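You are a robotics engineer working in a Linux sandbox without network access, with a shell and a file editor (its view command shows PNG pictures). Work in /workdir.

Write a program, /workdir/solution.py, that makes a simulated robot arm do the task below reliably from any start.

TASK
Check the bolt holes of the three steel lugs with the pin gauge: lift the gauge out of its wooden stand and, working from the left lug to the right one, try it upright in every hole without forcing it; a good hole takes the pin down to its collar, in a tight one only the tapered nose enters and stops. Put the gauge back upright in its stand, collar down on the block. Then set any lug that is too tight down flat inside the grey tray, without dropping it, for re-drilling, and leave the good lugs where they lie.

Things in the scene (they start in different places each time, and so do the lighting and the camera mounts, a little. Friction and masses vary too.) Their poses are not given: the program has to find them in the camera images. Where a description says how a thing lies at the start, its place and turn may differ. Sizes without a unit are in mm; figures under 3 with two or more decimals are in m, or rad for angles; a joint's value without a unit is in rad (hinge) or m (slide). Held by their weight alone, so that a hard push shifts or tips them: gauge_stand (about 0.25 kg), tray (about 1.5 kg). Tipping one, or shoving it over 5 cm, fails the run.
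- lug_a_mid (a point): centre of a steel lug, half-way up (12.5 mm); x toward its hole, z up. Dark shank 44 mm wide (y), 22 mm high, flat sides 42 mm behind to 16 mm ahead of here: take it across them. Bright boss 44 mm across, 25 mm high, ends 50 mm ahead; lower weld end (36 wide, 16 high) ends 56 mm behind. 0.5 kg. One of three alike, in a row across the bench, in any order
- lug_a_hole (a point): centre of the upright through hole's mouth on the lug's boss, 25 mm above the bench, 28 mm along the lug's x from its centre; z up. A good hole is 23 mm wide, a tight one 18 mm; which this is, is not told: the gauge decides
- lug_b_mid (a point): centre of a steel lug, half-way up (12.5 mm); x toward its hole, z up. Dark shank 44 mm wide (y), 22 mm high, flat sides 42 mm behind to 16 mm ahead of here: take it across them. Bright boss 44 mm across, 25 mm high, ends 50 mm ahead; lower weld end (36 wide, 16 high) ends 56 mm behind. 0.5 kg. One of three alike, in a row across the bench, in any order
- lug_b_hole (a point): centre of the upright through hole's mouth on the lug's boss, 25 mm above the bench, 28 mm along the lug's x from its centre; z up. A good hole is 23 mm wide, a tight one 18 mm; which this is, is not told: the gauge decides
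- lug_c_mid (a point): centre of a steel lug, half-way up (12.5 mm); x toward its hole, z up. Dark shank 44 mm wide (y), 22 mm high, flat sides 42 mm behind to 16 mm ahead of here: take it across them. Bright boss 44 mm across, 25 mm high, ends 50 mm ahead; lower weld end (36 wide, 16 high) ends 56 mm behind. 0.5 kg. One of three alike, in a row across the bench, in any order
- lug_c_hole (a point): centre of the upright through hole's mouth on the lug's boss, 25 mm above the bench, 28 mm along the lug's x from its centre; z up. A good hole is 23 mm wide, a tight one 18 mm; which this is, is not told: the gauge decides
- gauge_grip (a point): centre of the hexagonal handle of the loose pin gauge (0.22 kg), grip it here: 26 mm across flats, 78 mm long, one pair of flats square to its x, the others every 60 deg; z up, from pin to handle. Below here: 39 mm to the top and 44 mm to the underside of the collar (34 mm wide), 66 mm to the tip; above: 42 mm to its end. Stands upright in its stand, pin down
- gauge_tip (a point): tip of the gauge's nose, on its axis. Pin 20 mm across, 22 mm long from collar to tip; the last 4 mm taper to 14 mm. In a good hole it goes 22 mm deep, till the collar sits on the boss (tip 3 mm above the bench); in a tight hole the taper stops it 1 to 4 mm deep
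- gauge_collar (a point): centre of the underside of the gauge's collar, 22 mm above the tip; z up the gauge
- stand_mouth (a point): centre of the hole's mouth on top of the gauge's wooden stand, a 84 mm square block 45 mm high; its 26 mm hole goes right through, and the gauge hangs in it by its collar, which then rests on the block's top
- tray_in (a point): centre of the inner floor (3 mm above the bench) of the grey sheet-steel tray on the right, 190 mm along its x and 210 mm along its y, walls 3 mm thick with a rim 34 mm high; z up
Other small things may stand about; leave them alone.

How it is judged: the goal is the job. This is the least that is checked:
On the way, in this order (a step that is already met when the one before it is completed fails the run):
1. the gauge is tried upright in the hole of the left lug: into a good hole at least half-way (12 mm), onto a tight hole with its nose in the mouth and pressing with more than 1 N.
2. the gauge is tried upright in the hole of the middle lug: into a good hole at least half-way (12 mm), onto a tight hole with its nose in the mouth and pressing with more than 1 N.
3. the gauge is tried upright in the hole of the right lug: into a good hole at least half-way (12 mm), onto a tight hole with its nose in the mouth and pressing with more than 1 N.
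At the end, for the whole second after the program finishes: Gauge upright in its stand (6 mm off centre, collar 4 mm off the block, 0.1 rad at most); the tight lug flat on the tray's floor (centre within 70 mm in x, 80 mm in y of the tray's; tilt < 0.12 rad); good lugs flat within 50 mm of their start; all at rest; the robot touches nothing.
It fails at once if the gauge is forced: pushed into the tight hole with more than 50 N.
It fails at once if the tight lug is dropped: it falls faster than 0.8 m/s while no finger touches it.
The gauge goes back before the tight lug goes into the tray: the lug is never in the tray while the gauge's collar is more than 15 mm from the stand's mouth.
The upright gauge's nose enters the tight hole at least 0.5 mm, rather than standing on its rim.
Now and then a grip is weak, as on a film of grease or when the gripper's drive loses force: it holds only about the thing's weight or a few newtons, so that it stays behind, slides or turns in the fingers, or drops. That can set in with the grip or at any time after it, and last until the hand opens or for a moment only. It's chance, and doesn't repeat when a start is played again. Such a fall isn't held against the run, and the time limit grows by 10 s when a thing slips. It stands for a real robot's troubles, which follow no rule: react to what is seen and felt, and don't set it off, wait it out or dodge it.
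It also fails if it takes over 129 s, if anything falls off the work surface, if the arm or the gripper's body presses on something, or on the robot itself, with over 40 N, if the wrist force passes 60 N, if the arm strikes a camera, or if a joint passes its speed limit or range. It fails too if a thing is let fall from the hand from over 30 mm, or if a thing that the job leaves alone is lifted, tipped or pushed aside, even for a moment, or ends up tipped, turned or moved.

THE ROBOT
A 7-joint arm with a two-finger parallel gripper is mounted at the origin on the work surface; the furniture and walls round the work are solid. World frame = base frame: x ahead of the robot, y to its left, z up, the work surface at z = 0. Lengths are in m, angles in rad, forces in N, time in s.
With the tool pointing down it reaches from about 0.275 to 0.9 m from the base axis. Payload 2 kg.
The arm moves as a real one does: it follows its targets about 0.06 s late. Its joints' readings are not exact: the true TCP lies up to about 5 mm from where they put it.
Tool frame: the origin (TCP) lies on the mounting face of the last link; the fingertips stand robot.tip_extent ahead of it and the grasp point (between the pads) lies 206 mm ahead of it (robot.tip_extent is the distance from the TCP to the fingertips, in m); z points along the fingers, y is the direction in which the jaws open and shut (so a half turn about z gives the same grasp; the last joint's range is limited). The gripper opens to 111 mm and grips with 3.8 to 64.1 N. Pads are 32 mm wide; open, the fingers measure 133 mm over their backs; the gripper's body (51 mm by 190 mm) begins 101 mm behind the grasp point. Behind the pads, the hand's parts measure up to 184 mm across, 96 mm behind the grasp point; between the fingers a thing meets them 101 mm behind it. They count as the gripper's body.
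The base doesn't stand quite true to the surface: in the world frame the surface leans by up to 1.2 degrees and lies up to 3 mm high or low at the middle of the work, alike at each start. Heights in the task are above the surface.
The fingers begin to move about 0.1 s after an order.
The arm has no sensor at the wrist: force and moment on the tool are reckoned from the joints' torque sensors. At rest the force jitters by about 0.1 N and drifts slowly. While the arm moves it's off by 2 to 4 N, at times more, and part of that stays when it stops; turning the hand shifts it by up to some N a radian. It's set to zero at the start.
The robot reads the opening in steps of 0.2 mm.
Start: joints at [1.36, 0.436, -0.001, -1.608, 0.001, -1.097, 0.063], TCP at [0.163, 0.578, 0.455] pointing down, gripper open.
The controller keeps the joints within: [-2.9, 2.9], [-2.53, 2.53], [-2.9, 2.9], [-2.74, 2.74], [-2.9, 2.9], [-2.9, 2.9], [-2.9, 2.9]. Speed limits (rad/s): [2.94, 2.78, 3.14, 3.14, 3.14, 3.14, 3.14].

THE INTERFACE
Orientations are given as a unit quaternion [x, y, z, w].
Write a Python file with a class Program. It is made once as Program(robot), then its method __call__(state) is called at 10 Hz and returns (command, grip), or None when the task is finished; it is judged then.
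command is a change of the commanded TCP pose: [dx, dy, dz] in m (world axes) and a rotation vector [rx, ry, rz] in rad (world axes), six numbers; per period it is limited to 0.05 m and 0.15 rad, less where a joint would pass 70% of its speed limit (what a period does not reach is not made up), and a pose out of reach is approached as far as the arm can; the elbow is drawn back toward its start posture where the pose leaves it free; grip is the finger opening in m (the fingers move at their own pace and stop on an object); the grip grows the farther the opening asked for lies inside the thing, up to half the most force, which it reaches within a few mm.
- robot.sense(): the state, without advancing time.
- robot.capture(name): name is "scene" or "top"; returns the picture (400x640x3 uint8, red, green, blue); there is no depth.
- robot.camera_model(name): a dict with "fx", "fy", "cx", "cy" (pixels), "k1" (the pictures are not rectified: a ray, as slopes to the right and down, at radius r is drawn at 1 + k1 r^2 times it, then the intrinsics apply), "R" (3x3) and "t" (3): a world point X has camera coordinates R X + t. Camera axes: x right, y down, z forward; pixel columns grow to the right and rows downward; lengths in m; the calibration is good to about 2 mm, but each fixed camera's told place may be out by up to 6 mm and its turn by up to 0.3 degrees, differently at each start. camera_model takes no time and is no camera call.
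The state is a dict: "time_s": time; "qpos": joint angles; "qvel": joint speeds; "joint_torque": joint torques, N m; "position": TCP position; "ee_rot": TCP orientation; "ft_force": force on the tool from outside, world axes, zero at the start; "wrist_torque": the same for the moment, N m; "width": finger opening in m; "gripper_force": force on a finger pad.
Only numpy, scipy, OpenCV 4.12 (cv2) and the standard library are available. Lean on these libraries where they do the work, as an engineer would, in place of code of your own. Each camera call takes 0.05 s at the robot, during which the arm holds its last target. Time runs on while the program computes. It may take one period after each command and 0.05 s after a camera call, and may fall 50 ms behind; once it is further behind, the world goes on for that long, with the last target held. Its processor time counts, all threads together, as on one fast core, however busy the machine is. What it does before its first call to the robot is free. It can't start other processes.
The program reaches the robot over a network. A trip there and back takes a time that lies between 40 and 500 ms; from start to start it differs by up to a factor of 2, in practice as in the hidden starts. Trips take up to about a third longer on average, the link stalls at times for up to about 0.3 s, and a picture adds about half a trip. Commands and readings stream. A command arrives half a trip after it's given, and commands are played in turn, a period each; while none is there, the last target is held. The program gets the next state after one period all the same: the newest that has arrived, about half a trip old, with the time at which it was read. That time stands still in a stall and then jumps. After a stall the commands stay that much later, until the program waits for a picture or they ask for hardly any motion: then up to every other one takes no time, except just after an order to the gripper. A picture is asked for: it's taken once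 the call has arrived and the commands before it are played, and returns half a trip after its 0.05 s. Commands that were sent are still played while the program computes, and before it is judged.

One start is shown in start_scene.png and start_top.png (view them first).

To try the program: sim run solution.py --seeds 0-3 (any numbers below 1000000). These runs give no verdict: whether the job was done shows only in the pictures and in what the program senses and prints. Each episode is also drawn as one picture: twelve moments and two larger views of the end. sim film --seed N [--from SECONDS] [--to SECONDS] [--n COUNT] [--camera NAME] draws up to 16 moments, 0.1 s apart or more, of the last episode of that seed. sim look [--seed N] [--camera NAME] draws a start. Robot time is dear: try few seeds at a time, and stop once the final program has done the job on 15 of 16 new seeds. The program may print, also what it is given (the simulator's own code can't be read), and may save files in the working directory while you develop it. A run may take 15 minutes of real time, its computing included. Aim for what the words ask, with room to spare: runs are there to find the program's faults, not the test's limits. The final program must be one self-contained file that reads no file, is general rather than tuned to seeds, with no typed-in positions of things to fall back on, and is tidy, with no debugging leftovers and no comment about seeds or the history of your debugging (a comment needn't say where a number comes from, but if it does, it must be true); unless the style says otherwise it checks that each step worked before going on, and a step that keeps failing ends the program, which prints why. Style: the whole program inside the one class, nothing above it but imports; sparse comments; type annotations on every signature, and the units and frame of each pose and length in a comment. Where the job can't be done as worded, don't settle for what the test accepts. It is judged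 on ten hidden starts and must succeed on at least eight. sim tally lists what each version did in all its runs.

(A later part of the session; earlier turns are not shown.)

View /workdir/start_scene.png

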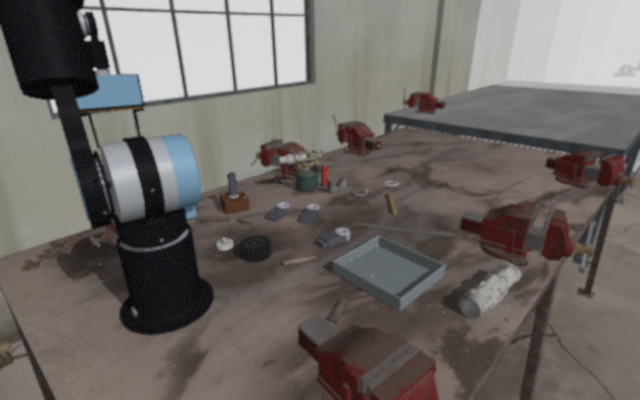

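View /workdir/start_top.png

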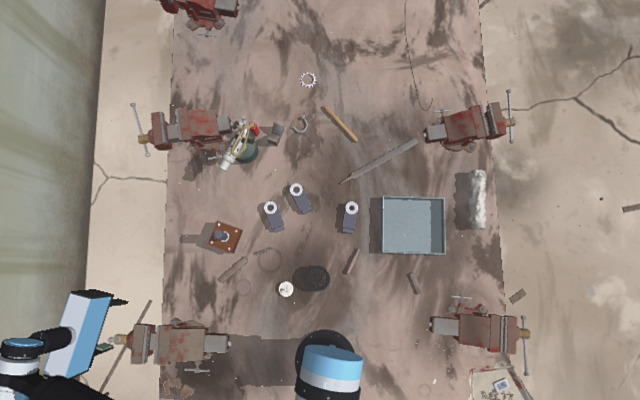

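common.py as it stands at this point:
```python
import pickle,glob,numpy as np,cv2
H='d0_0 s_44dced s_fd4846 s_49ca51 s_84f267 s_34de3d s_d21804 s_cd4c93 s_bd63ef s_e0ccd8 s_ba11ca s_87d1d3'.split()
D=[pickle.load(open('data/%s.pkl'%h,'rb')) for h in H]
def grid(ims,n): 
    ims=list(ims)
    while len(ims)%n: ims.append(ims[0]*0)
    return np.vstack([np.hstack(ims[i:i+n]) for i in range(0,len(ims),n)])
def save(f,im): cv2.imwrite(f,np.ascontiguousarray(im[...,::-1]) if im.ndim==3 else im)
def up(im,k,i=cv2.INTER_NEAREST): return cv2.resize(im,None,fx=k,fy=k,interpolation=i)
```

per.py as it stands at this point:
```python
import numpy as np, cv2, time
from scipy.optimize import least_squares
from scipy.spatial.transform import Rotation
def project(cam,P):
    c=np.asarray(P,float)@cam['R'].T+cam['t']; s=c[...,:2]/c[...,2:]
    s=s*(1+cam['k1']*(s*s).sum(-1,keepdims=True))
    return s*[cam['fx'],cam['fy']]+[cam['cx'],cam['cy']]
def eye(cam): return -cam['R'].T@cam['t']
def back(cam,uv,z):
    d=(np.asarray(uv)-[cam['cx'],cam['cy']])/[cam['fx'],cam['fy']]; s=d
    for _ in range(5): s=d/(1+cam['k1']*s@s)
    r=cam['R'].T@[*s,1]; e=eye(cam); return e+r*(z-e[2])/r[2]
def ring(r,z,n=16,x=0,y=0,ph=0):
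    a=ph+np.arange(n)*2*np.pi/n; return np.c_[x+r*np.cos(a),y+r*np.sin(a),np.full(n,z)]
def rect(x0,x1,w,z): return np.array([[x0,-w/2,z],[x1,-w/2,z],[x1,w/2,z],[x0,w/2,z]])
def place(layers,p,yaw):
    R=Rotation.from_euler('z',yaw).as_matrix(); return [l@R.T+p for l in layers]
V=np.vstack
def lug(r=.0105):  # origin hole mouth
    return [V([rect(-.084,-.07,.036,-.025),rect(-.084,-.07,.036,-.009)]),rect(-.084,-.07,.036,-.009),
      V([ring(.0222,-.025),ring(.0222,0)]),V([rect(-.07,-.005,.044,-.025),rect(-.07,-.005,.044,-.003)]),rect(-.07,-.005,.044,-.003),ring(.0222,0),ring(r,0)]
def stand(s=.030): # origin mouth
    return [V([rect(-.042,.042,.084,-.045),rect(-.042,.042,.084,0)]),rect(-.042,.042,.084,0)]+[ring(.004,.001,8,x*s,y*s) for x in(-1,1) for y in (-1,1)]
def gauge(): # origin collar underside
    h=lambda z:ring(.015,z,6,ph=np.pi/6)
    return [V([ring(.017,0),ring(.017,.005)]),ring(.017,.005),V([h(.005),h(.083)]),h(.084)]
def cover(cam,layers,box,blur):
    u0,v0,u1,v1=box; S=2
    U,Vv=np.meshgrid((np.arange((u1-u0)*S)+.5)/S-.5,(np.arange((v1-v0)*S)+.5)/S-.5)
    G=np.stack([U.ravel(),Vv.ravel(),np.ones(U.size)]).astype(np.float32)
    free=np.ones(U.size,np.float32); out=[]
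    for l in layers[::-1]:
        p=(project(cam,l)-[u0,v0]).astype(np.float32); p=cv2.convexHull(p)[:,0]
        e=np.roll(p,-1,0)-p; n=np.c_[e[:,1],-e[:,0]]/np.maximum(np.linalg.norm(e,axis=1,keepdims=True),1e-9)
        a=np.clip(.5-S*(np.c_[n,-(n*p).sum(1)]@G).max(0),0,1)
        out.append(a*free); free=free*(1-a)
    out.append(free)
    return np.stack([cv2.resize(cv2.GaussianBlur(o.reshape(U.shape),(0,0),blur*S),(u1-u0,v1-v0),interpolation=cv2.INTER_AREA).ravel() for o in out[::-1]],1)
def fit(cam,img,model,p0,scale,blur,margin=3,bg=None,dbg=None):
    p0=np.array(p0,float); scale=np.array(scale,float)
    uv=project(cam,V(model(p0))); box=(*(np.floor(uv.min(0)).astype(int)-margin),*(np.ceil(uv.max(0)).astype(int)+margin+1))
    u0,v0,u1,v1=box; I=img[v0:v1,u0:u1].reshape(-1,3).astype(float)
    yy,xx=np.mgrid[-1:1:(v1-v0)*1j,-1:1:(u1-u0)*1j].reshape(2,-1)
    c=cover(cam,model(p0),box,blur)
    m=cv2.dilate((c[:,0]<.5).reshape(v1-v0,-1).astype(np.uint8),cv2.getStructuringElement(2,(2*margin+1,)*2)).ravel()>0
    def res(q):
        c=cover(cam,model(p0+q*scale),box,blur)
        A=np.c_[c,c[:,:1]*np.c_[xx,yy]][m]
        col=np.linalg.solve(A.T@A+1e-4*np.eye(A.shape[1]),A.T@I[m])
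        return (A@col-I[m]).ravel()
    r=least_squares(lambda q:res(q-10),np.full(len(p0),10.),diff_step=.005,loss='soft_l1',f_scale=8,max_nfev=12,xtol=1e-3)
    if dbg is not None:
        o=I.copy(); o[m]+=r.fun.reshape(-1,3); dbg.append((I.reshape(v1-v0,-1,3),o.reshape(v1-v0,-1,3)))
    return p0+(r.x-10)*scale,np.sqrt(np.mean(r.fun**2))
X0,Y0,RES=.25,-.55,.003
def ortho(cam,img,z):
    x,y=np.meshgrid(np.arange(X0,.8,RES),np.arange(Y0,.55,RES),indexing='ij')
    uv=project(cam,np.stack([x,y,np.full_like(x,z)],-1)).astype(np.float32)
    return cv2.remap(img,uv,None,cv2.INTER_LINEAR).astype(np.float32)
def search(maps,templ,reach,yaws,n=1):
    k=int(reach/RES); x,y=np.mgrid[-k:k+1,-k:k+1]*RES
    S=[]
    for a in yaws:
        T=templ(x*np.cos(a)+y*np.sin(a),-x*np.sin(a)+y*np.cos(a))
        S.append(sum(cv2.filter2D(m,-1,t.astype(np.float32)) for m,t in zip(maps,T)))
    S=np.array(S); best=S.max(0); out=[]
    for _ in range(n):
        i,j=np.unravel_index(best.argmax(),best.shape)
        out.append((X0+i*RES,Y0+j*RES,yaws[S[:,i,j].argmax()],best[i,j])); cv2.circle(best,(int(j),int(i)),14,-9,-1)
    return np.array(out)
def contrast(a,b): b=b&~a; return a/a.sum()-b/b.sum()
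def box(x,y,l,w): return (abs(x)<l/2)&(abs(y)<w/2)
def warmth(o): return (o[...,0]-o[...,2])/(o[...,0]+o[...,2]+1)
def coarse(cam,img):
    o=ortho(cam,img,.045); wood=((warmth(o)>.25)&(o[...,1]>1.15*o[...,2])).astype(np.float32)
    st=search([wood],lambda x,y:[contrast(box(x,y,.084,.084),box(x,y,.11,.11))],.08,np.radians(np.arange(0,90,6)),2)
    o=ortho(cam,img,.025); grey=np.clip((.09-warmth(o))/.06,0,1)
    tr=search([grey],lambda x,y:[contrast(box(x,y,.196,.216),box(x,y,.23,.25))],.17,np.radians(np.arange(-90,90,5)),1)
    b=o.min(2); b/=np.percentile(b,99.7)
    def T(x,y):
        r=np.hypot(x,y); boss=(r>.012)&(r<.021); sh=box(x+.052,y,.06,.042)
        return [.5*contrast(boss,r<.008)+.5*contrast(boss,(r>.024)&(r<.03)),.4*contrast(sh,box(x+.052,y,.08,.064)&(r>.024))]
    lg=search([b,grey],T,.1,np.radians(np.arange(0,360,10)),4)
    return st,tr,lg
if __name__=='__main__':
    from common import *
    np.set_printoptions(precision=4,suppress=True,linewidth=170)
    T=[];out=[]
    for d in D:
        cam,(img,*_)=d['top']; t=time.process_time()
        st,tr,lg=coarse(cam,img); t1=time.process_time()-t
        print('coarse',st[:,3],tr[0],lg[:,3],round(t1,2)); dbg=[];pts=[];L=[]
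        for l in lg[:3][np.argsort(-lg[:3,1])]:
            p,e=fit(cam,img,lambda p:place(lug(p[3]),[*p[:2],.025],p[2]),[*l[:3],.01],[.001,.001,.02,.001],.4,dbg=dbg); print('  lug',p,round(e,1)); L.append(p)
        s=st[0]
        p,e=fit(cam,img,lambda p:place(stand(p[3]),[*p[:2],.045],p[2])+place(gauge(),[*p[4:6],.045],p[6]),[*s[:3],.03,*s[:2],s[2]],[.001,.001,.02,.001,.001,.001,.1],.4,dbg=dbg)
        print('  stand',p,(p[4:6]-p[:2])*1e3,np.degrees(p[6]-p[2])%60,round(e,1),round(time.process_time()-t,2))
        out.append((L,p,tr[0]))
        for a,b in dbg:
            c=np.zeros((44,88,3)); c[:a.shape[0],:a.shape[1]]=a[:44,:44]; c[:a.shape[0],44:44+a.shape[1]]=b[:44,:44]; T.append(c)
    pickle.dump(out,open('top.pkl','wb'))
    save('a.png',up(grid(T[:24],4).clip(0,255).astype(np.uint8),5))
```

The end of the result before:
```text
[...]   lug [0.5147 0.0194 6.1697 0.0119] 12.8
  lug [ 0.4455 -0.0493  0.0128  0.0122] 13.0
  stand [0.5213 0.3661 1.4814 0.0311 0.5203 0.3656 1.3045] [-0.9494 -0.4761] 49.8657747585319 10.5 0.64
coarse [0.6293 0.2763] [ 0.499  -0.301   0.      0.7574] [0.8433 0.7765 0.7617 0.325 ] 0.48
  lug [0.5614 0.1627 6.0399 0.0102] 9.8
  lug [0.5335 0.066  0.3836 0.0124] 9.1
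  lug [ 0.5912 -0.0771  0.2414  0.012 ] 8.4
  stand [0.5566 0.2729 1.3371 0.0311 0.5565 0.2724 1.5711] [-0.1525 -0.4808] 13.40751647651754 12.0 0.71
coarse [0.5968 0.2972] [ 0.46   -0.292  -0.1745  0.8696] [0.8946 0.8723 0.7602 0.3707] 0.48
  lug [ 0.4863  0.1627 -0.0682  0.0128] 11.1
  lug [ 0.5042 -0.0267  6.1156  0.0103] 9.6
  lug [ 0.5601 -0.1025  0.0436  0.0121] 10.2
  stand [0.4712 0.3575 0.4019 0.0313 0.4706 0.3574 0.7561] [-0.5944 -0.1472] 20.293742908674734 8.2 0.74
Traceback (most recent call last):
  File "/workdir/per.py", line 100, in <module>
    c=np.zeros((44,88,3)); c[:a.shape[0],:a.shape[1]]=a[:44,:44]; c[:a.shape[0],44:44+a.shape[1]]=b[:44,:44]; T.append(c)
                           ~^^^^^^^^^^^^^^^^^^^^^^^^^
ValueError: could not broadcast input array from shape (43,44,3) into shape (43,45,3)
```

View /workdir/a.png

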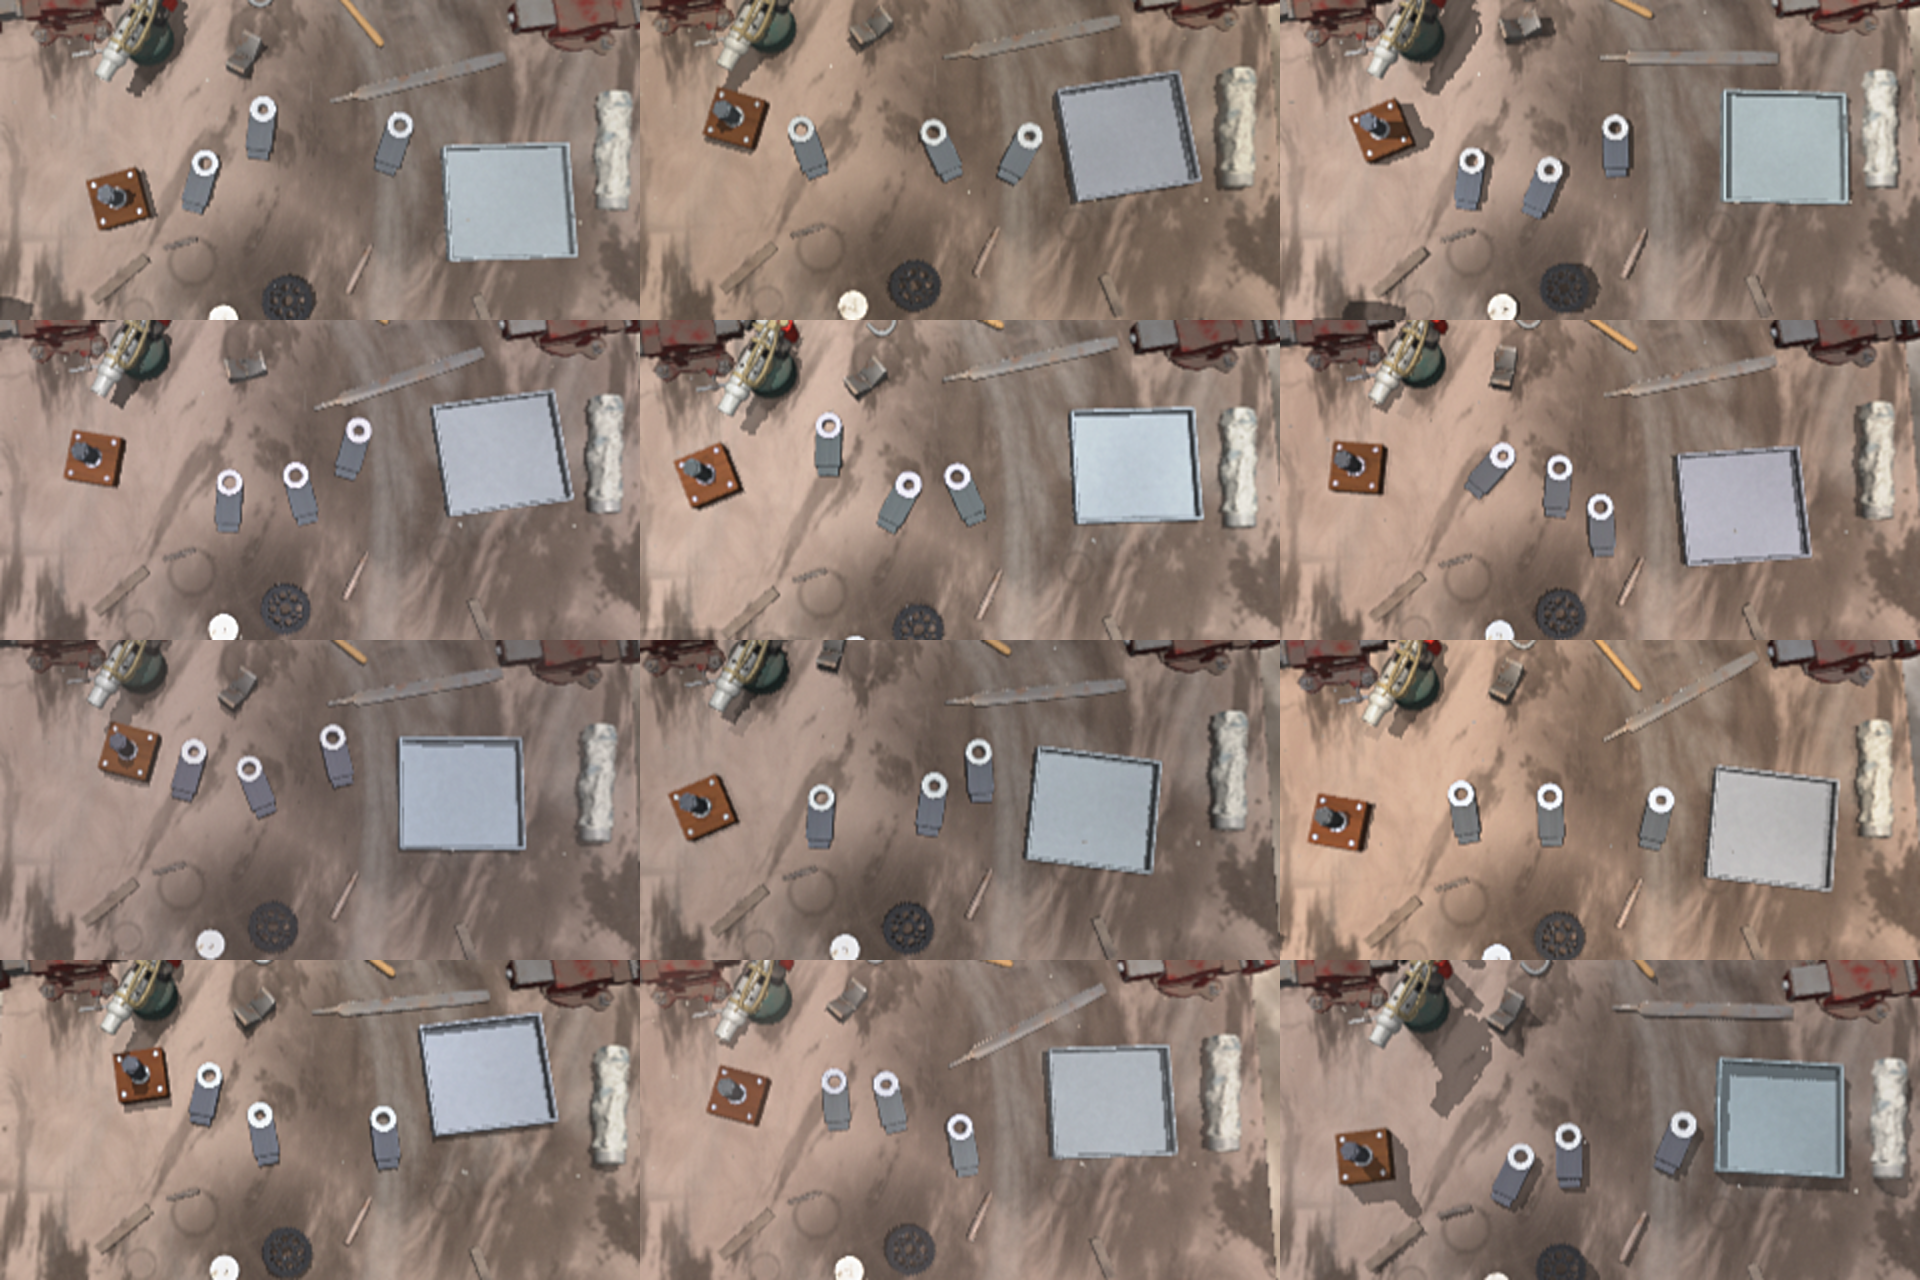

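```bash
cd /workdir; python3 - <<'E'
s=open('per.py').read()
s=s.replace("""    st=search([wood],lambda x,y:[contrast(box(x,y,.084,.084),box(x,y,.11,.11))],""","""    b=o.min(2); b/=np.percentile(b,99.7)
    def TS(x,y):
        r=np.hypot(abs(x)-.031,abs(y)-.031)
        return [contrast(box(x,y,.084,.084)&(r>.005)&(np.hypot(x,y)>.02),box(x,y,.11,.11)&~box(x,y,.084,.084)),contrast(r<.004,r<.009)]
    st=search([wood,b],TS,""")
s=s.replace("c=np.zeros((44,88,3)); c[:a.shape[0],:a.shape[1]]=a[:44,:44]; c[:a.shape[0],44:44+a.shape[1]]=b[:44,:44]; T.append(c)","c=np.zeros((50,100,3)); c[:a.shape[0],:a.shape[1]]=a; c[:a.shape[0],50:50+a.shape[1]]=b; T.append(c)")
s=s.replace("""        out.append((L,p""","""        g=[fit(cam,img,lambda q:place(stand(.0312),[*p[:2],.045],p[2])[1:2]+place(gauge(),[*q[:2],.045],q[2]),[*p[:2],a],[.001,.001,.1],.4) for a in (0,.35,.7)]
        print('     ',[(round(np.degrees(q[2])%60),round(e,2)) for q,e in g])
        out.append((L,p""").replace("[*s[:3],.03,","[*s[:3],.031,")
open('per.py','w').write(s)
E
OMP_NUM_THREADS=1 python3 per.py | grep -v '  lug'
```

View /workdir/a.png

```text
coarse [1.1415 0.4041] [ 0.436  -0.349   0.      0.8591] [0.8104 0.7643 0.7265 0.3455] 0.51
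  stand [0.4366 0.3031 0.2879 0.0312 0.4361 0.3029 0.6156] [-0.5557 -0.2289] 18.77527877977712 16.2 0.72
      [(35, np.float64(29.36)), (35, np.float64(29.36)), (35, np.float64(29.36))]
coarse [1.0588 0.3731] [ 0.505  -0.331   0.1745  0.9184] [0.9295 0.8623 0.654  0.3543] 0.5
  stand [0.5446 0.326  1.2797 0.0311 0.5438 0.3249 1.2496] [-0.7519 -1.0968] 58.277025266437086 17.4 0.7
      [(12, np.float64(25.0)), (12, np.float64(24.94)), (11, np.float64(24.93))]
coarse [1.0148 0.3756] [ 0.499  -0.361  -0.0873  0.8972] [0.9266 0.8747 0.8659 0.3429] 0.51
  stand [0.5461 0.3281 0.3744 0.0314 0.5457 0.3271 0.4532] [-0.3941 -1.0237] 4.518201747951907 17.9 0.71
      [(26, np.float64(30.47)), (26, np.float64(30.4)), (26, np.float64(30.43))]
coarse [1.0106 0.379 ] [ 0.526  -0.358   0.0873  0.8355] [0.8539 0.8496 0.696  0.3685] 0.51
  stand [0.5238 0.3391 1.3963 0.0312 0.5236 0.3385 0.9025] [-0.2379 -0.5146] 31.705952368267436 10.9 0.74
      [(51, np.float64(26.76)), (52, np.float64(26.72)), (52, np.float64(26.72))]
coarse [0.9828 0.346 ] [ 0.52   -0.349   0.      0.9015] [0.9142 0.9136 0.6601 0.3733] 0.51
  stand [0.5254 0.367  0.3708 0.0311 0.525  0.3665 0.566 ] [-0.3238 -0.4784] 11.188622451350906 9.2 0.7
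      [(32, np.float64(28.65)), (32, np.float64(28.67)), (32, np.float64(28.65))]
coarse [1.0999 0.3931] [ 0.442  -0.292   0.0873  0.9283] [0.9012 0.9003 0.8176 0.3899] 0.52
  stand [0.5213 0.3661 1.4814 0.0311 0.5203 0.3656 1.3051] [-0.9587 -0.478 ] 49.895697408247386 10.5 0.69
      [(13, np.float64(29.33)), (13, np.float64(29.33)), (32, np.float64(29.79))]
coarse [1.1137 0.3236] [ 0.499  -0.301   0.      0.7574] [0.8433 0.7765 0.7617 0.325 ] 0.51
  stand [0.5566 0.2729 1.3374 0.0311 0.5565 0.2724 1.5665] [-0.1617 -0.537 ] 13.126207582463692 12.0 0.72
      [(7, np.float64(23.77)), (19, np.float64(23.79)), (30, np.float64(23.73))]
coarse [1.0739 0.3704] [ 0.46   -0.292  -0.1745  0.8696] [0.8946 0.8723 0.7602 0.3707] 0.5
  stand [0.4712 0.3575 0.4019 0.0313 0.4707 0.3573 0.7515] [-0.5047 -0.2145] 20.03300265324942 8.2 0.69
      [(44, np.float64(24.49)), (43, np.float64(24.48)), (43, np.float64(24.48))]
coarse [1.0578 0.4239] [ 0.439  -0.349  -0.1745  0.9518] [0.9249 0.8421 0.8261 0.3671] 0.5
  stand [0.4676 0.3847 1.3713 0.0313 0.4678 0.3845 1.1557] [ 0.1886 -0.2129] 47.646368101816456 14.6 0.71
      [(60, np.float64(32.37)), (5, np.float64(32.41)), (57, np.float64(32.4))]
coarse [1.0344 0.3974] [ 0.58   -0.319   0.0873  0.8981] [0.8307 0.8012 0.7553 0.3514] 0.5
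  stand [ 0.5699  0.2781  0.1638  0.0312  0.569   0.2769 -0.147 ] [-0.8748 -1.1887] 42.192797444728825 20.6 0.68
      [(51, np.float64(34.31)), (49, np.float64(34.33)), (49, np.float64(34.33))]
coarse [1.0011 0.3201] [ 0.508  -0.328   0.      0.9054] [0.8931 0.8086 0.6242 0.3376] 0.5
  stand [0.5368 0.3118 1.2881 0.0313 0.5366 0.3112 1.1377] [-0.2392 -0.6152] 51.38262979650662 7.5 0.67
      [(5, np.float64(22.73)), (6, np.float64(22.73)), (6, np.float64(22.72))]
coarse [1.022  0.3661] [ 0.511  -0.346  -0.0873  0.851 ] [0.8944 0.8549 0.7851 0.3563] 0.51
  stand [ 0.438   0.3481  0.1378  0.031   0.4381  0.3477 -0.171 ] [ 0.0901 -0.399 ] 42.30542289130538 12.7 0.72
      [(55, np.float64(24.61)), (17, np.float64(24.75)), (48, np.float64(24.59))]
```

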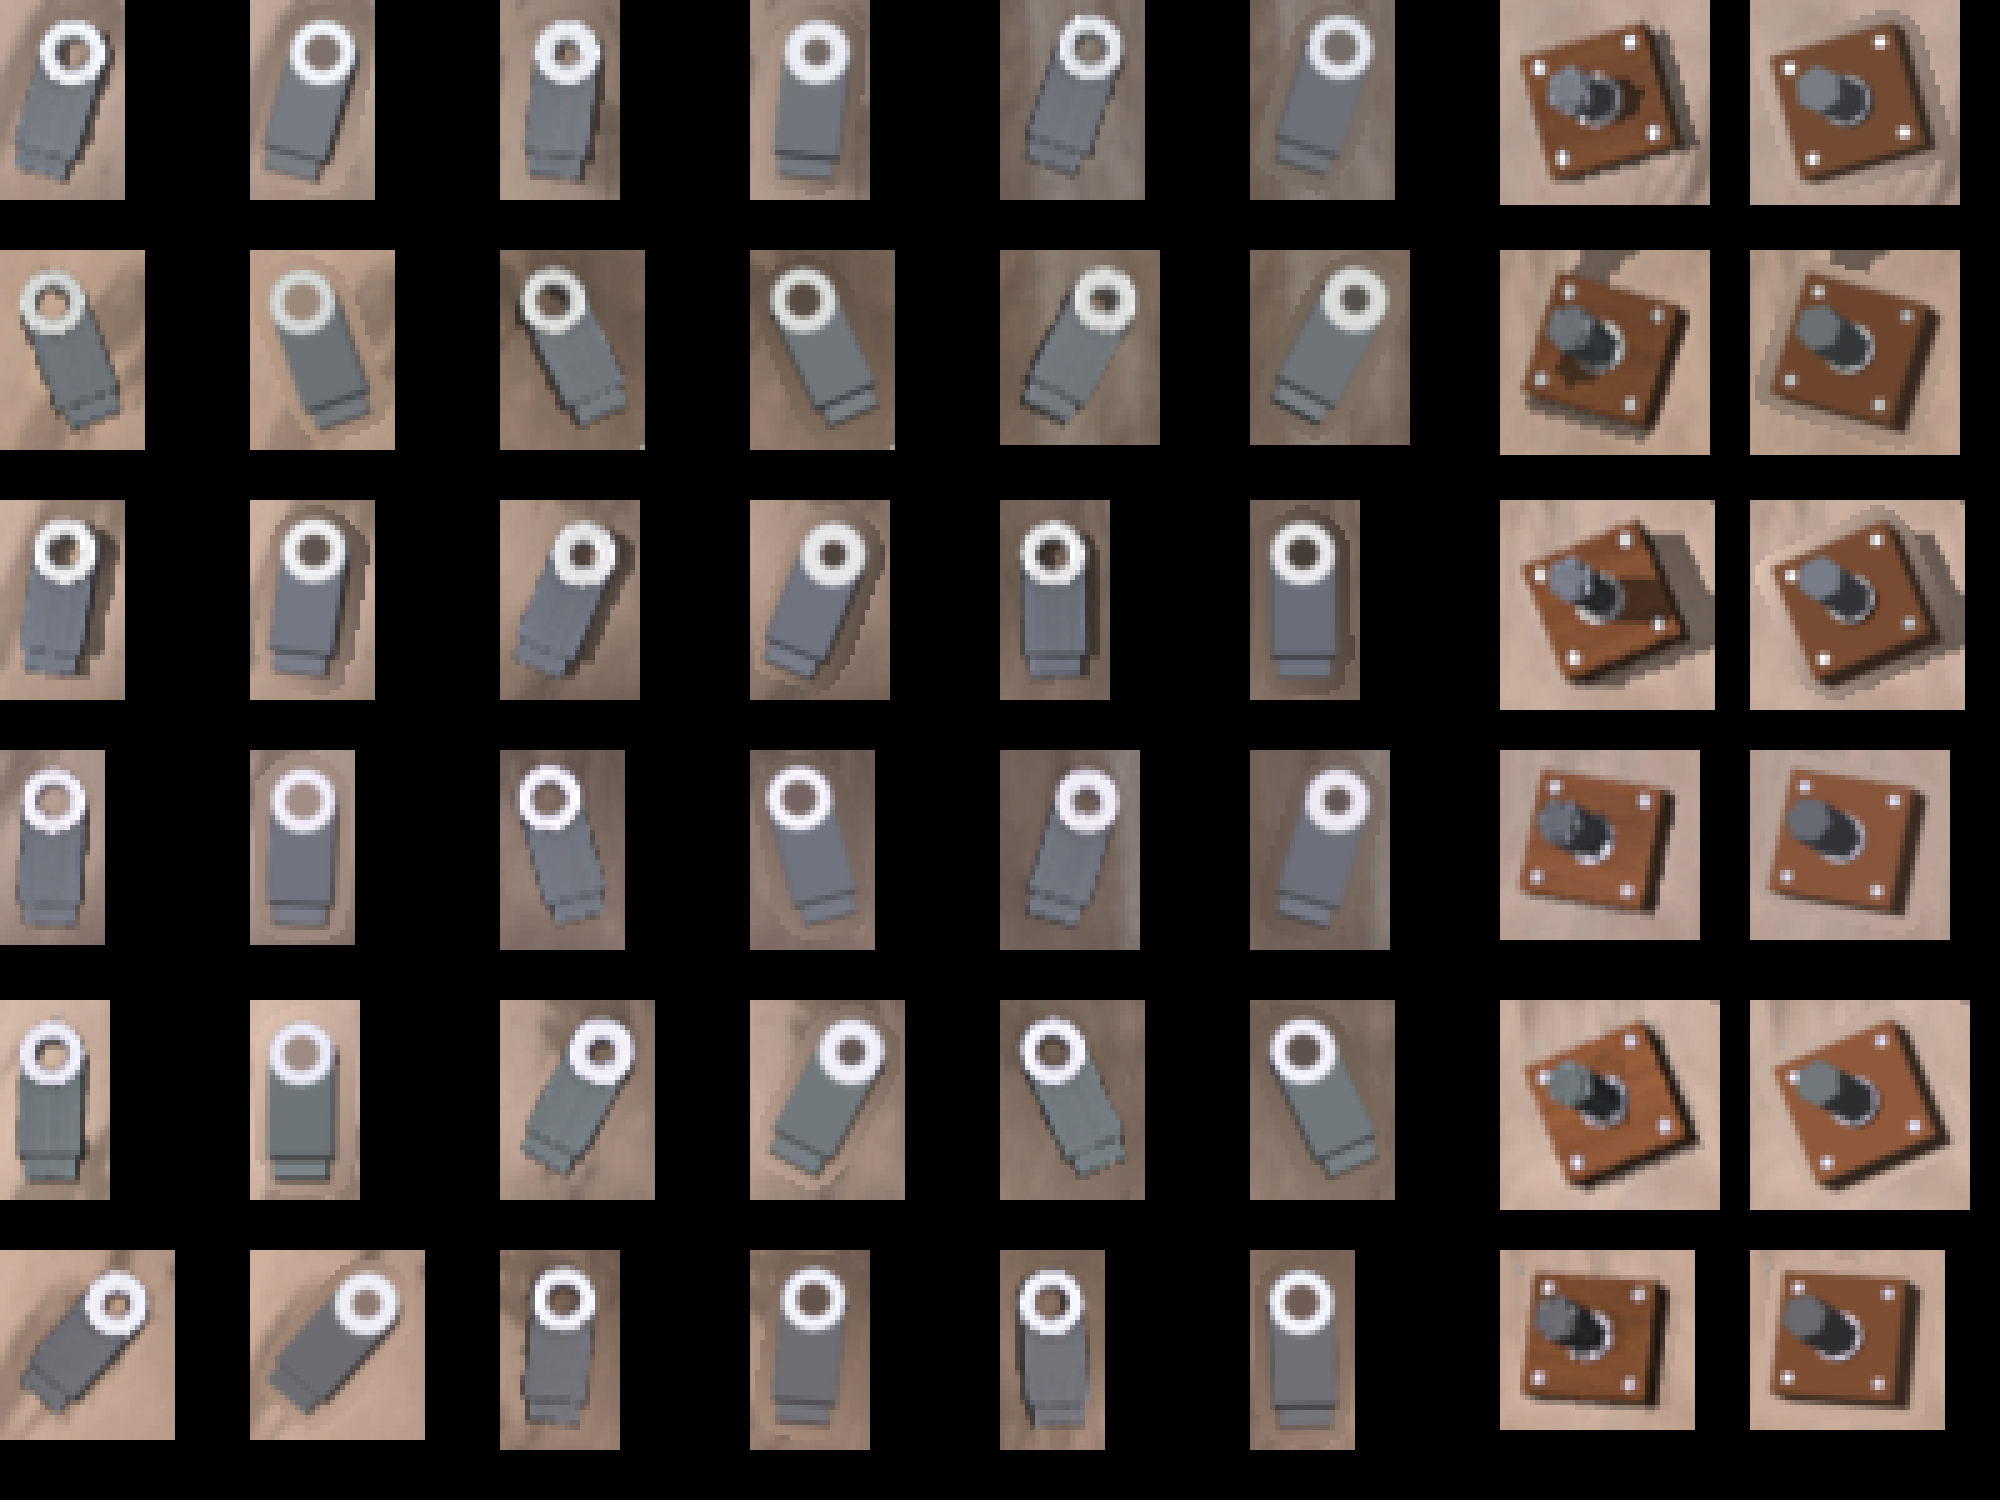

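```bash
cd /workdir; cat > st.py <<'E'
from per import *; from common import *
np.set_printoptions(precision=2,suppress=True,linewidth=170)
out=pickle.load(open('top.pkl','rb')); T=[]; A=[]
def shift(cam,duv): c=dict(cam); c['cx']+=duv[0]; c['cy']+=duv[1]; return c
for d,(L,s,tr) in zip(D,out):
    top=d['top'][0]; cam,(img,*_)=d['scene']; dbg=[]
    objs=[(np.r_[l[:2],.025],l[2],lug(l[3]-.0005)) for l in L]+[(np.r_[s[:2],.045],s[2],stand(.0312)+gauge())]
    row=[]
    for P,yaw,m in objs[::-1]:
        e=eye(top); ray=(P-e)/(P-e)[2]; los=P-eye(cam); lat=np.array([los[1],-los[0],0]); lat/=np.linalg.norm(lat)
        q0=row[0] if row else [0,0]
        q,err=fit(cam,img,lambda q:place(m,P+q[0]*lat+q[1]*ray,yaw),q0,[.001,.001],.9,dbg=dbg); row.append(q); A.append([*P[:2],q[1]])
    print(np.array(row).T*1e3)
    for a,b in dbg:
        c=np.zeros((56,110,3)); c[:a.shape[0],:a.shape[1]]=a; c[:a.shape[0],55:55+a.shape[1]]=b; T.append(c*1.5)
A=np.array(A).reshape(12,4,3); print('mean',A.mean((0,1))*1e3, A[...,2].mean(1).std()*1e3); B=(A-A.mean(1,keepdims=True)).reshape(-1,3); c=np.linalg.lstsq(B[:,:2],B[:,2])[0]; print(np.degrees(c),(B[:,:2]@c-B[:,2]).std()*1e3)
save('a.png',up(grid(T[:20],4).clip(0,255).astype(np.uint8),4))
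E
python3 st.py
cat > exp1.py <<'E'
import sys; sys.path.insert(0,'/workdir')
from per import *
import pickle
class Program:
    def __init__(s,robot):
        s.r=robot; s.st=robot.sense(); s.p=s.st['position'].copy(); s.R=Rotation.from_quat(s.st['ee_rot']); s.g=.11; s.log=[]; s.pics=[]; s.tag=''; s.gen=s.run()
    def __call__(s,st):
        s.st=st; c=next(s.gen,None)
        s.log.append((s.tag,dict(st),s.p.copy(),s.g))
        if c is None: pickle.dump((s.log,s.pics,s.cams,s.info),open('/workdir/exp1.pkl','wb')); return None
        return c,s.g
    def step(s,p,R):
        c=np.r_[p-s.p,(R*s.R.inv()).as_rotvec()]; s.p=np.array(p); s.R=R; return c
    def move(s,p,yaw=None,v=.25):
        R=s.R if yaw is None else Rotation.from_euler('xz',[np.pi,yaw]); p0,R0=s.p,s.R; rv=(R*R0.inv()).as_rotvec(); p=np.array(p)+[0,0,.206]
        n=int(max(np.linalg.norm(p-p0)/v,np.linalg.norm(rv)/.8,.3)*15)+1
        for i in range(1,n+1):
            f=.5-.5*np.cos(np.pi*i/n); yield s.step(p0+f*(p-p0),Rotation.from_rotvec(rv*f)*R0)
    def wait(s,n):
        for _ in range(n): yield np.zeros(6)
    def pic(s,n): s.pics.append((s.tag,n,s.r.capture(n),s.r.sense(),s.p.copy(),s.R))
    def touch(s,depth,lim=8):
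        yield from s.wait(6); f0=s.st['ft_force'][2]; z=s.p[2]
        while s.p[2]>z-depth and s.st['ft_force'][2]-f0<lim: yield s.step(s.p-[0,0,.0004],s.R)
        yield from s.wait(10)
    def run(s):
        s.cams={n:s.r.camera_model(n) for n in('top','scene')}; s.pic('top'); s.pic('scene'); cam=s.cams['top']; img=s.pics[0][2]
        st,tr,lg=coarse(cam,img)
        L=[fit(cam,img,lambda p:place(lug(p[3]),[*p[:2],.025],p[2]),[*l[:3],.01],[.001,.001,.02,.001],.4)[0] for l in lg[:3][np.argsort(-lg[:3,1])]]
        p,e=fit(cam,img,lambda p:place(stand(.0312),[*p[:2],.045],p[2])+place(gauge(),[*p[:2],.045],p[3]),[*st[0,:3],.5],[.001,.001,.02,.1],.4)
        s.info=(L,p); print(L,p); yaw=p[3]%(np.pi/3)
        s.g=.07; s.tag='go'; yield from s.move([*p[:2],.2],yaw); yield from s.move([*p[:2],.089]); yield from s.wait(6); s.pic('scene'); s.pic('top')
        s.tag='close'; s.g=.015; yield from s.wait(20); s.pic('scene')
        s.tag='lift'; yield from s.move([*p[:2],.14],v=.1); yield from s.wait(4); s.pic('scene'); s.pic('top')
        for i,l in enumerate(L):
            s.tag='hover%d'%i; yield from s.move([*l[:2],.14]); yield from s.wait(4); s.pic('scene'); s.pic('top'); yield from s.move([*l[:2],.101],v=.1); yield from s.wait(4); s.pic('scene')
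            s.tag='touch%d'%i; yield from s.touch(.04); s.pic('scene')
            s.tag='up%d'%i;yield from s.move([*l[:2],.14],v=.1)
        s.tag='end'
E
sim run exp1.py --seeds 0
```

View /workdir/a.png

```text
[[-1.14  0.98 -0.12  0.35]
 [ 4.8  -3.11  1.74  3.62]]
[[ 9.3  10.54 10.37 10.94]
 [ 5.65 -4.1  -1.51  1.04]]
[[-7.22 -7.47 -7.64 -6.24]
 [ 2.19 -3.87 -2.94 -0.66]]
[[-5.15 -6.36 -5.08 -4.96]
 [ 3.53 -2.15 -2.06 -0.81]]
[[-2.59  1.62  1.27 -0.6 ]
 [ 5.12 -0.96 -0.52  2.17]]
[[-2.55  0.94 -0.06 -0.08]
 [ 3.81 -3.23 -1.55  0.49]]
[[-2.08 -3.13 -1.8  -1.85]
 [ 9.39  4.77  5.26  8.04]]
[[-1.53 -2.96 -2.05 -1.45]
 [ 1.42 -5.88 -5.42 -1.73]]
[[2.57 2.88 2.49 2.81]
 [5.61 0.14 1.67 2.68]]
[[-8.28 -6.54 -7.71 -7.26]
 [ 7.5  -3.64  0.29  4.07]]
[[ 2.41  2.98  4.62  2.92]
 [12.04  2.8   5.81  7.72]]
[[ 1.62  1.23  0.85  1.51]
 [-4.38 -5.86 -4.37 -4.98]]
mean [516.92 100.49   1.03] 3.3517279870777985
[0.91 0.88] 1.01335751082164
seed 0: ran (58.94 s, 0.71 s of it while the program computed)
  peaks (forces smoothed over 0.04 s; joint_speed as a share of its limit): {'wrist_N': 34.3, 'joint_speed': 0.17}
  printed:
    [array([0.49809423, 0.16021156, 6.02165544, 0.01237753]), array([0.59123015, 0.06339776, 6.18108914, 0.00960049]), array([ 0.56359946, -0.16916296,  5.96374007,  0.01201024])] [0.4365577  0.30308297 0.28719597 0.61534017]
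seed 0 drawn, picture: /workdir/pics/film_13_0.png
1 run
```

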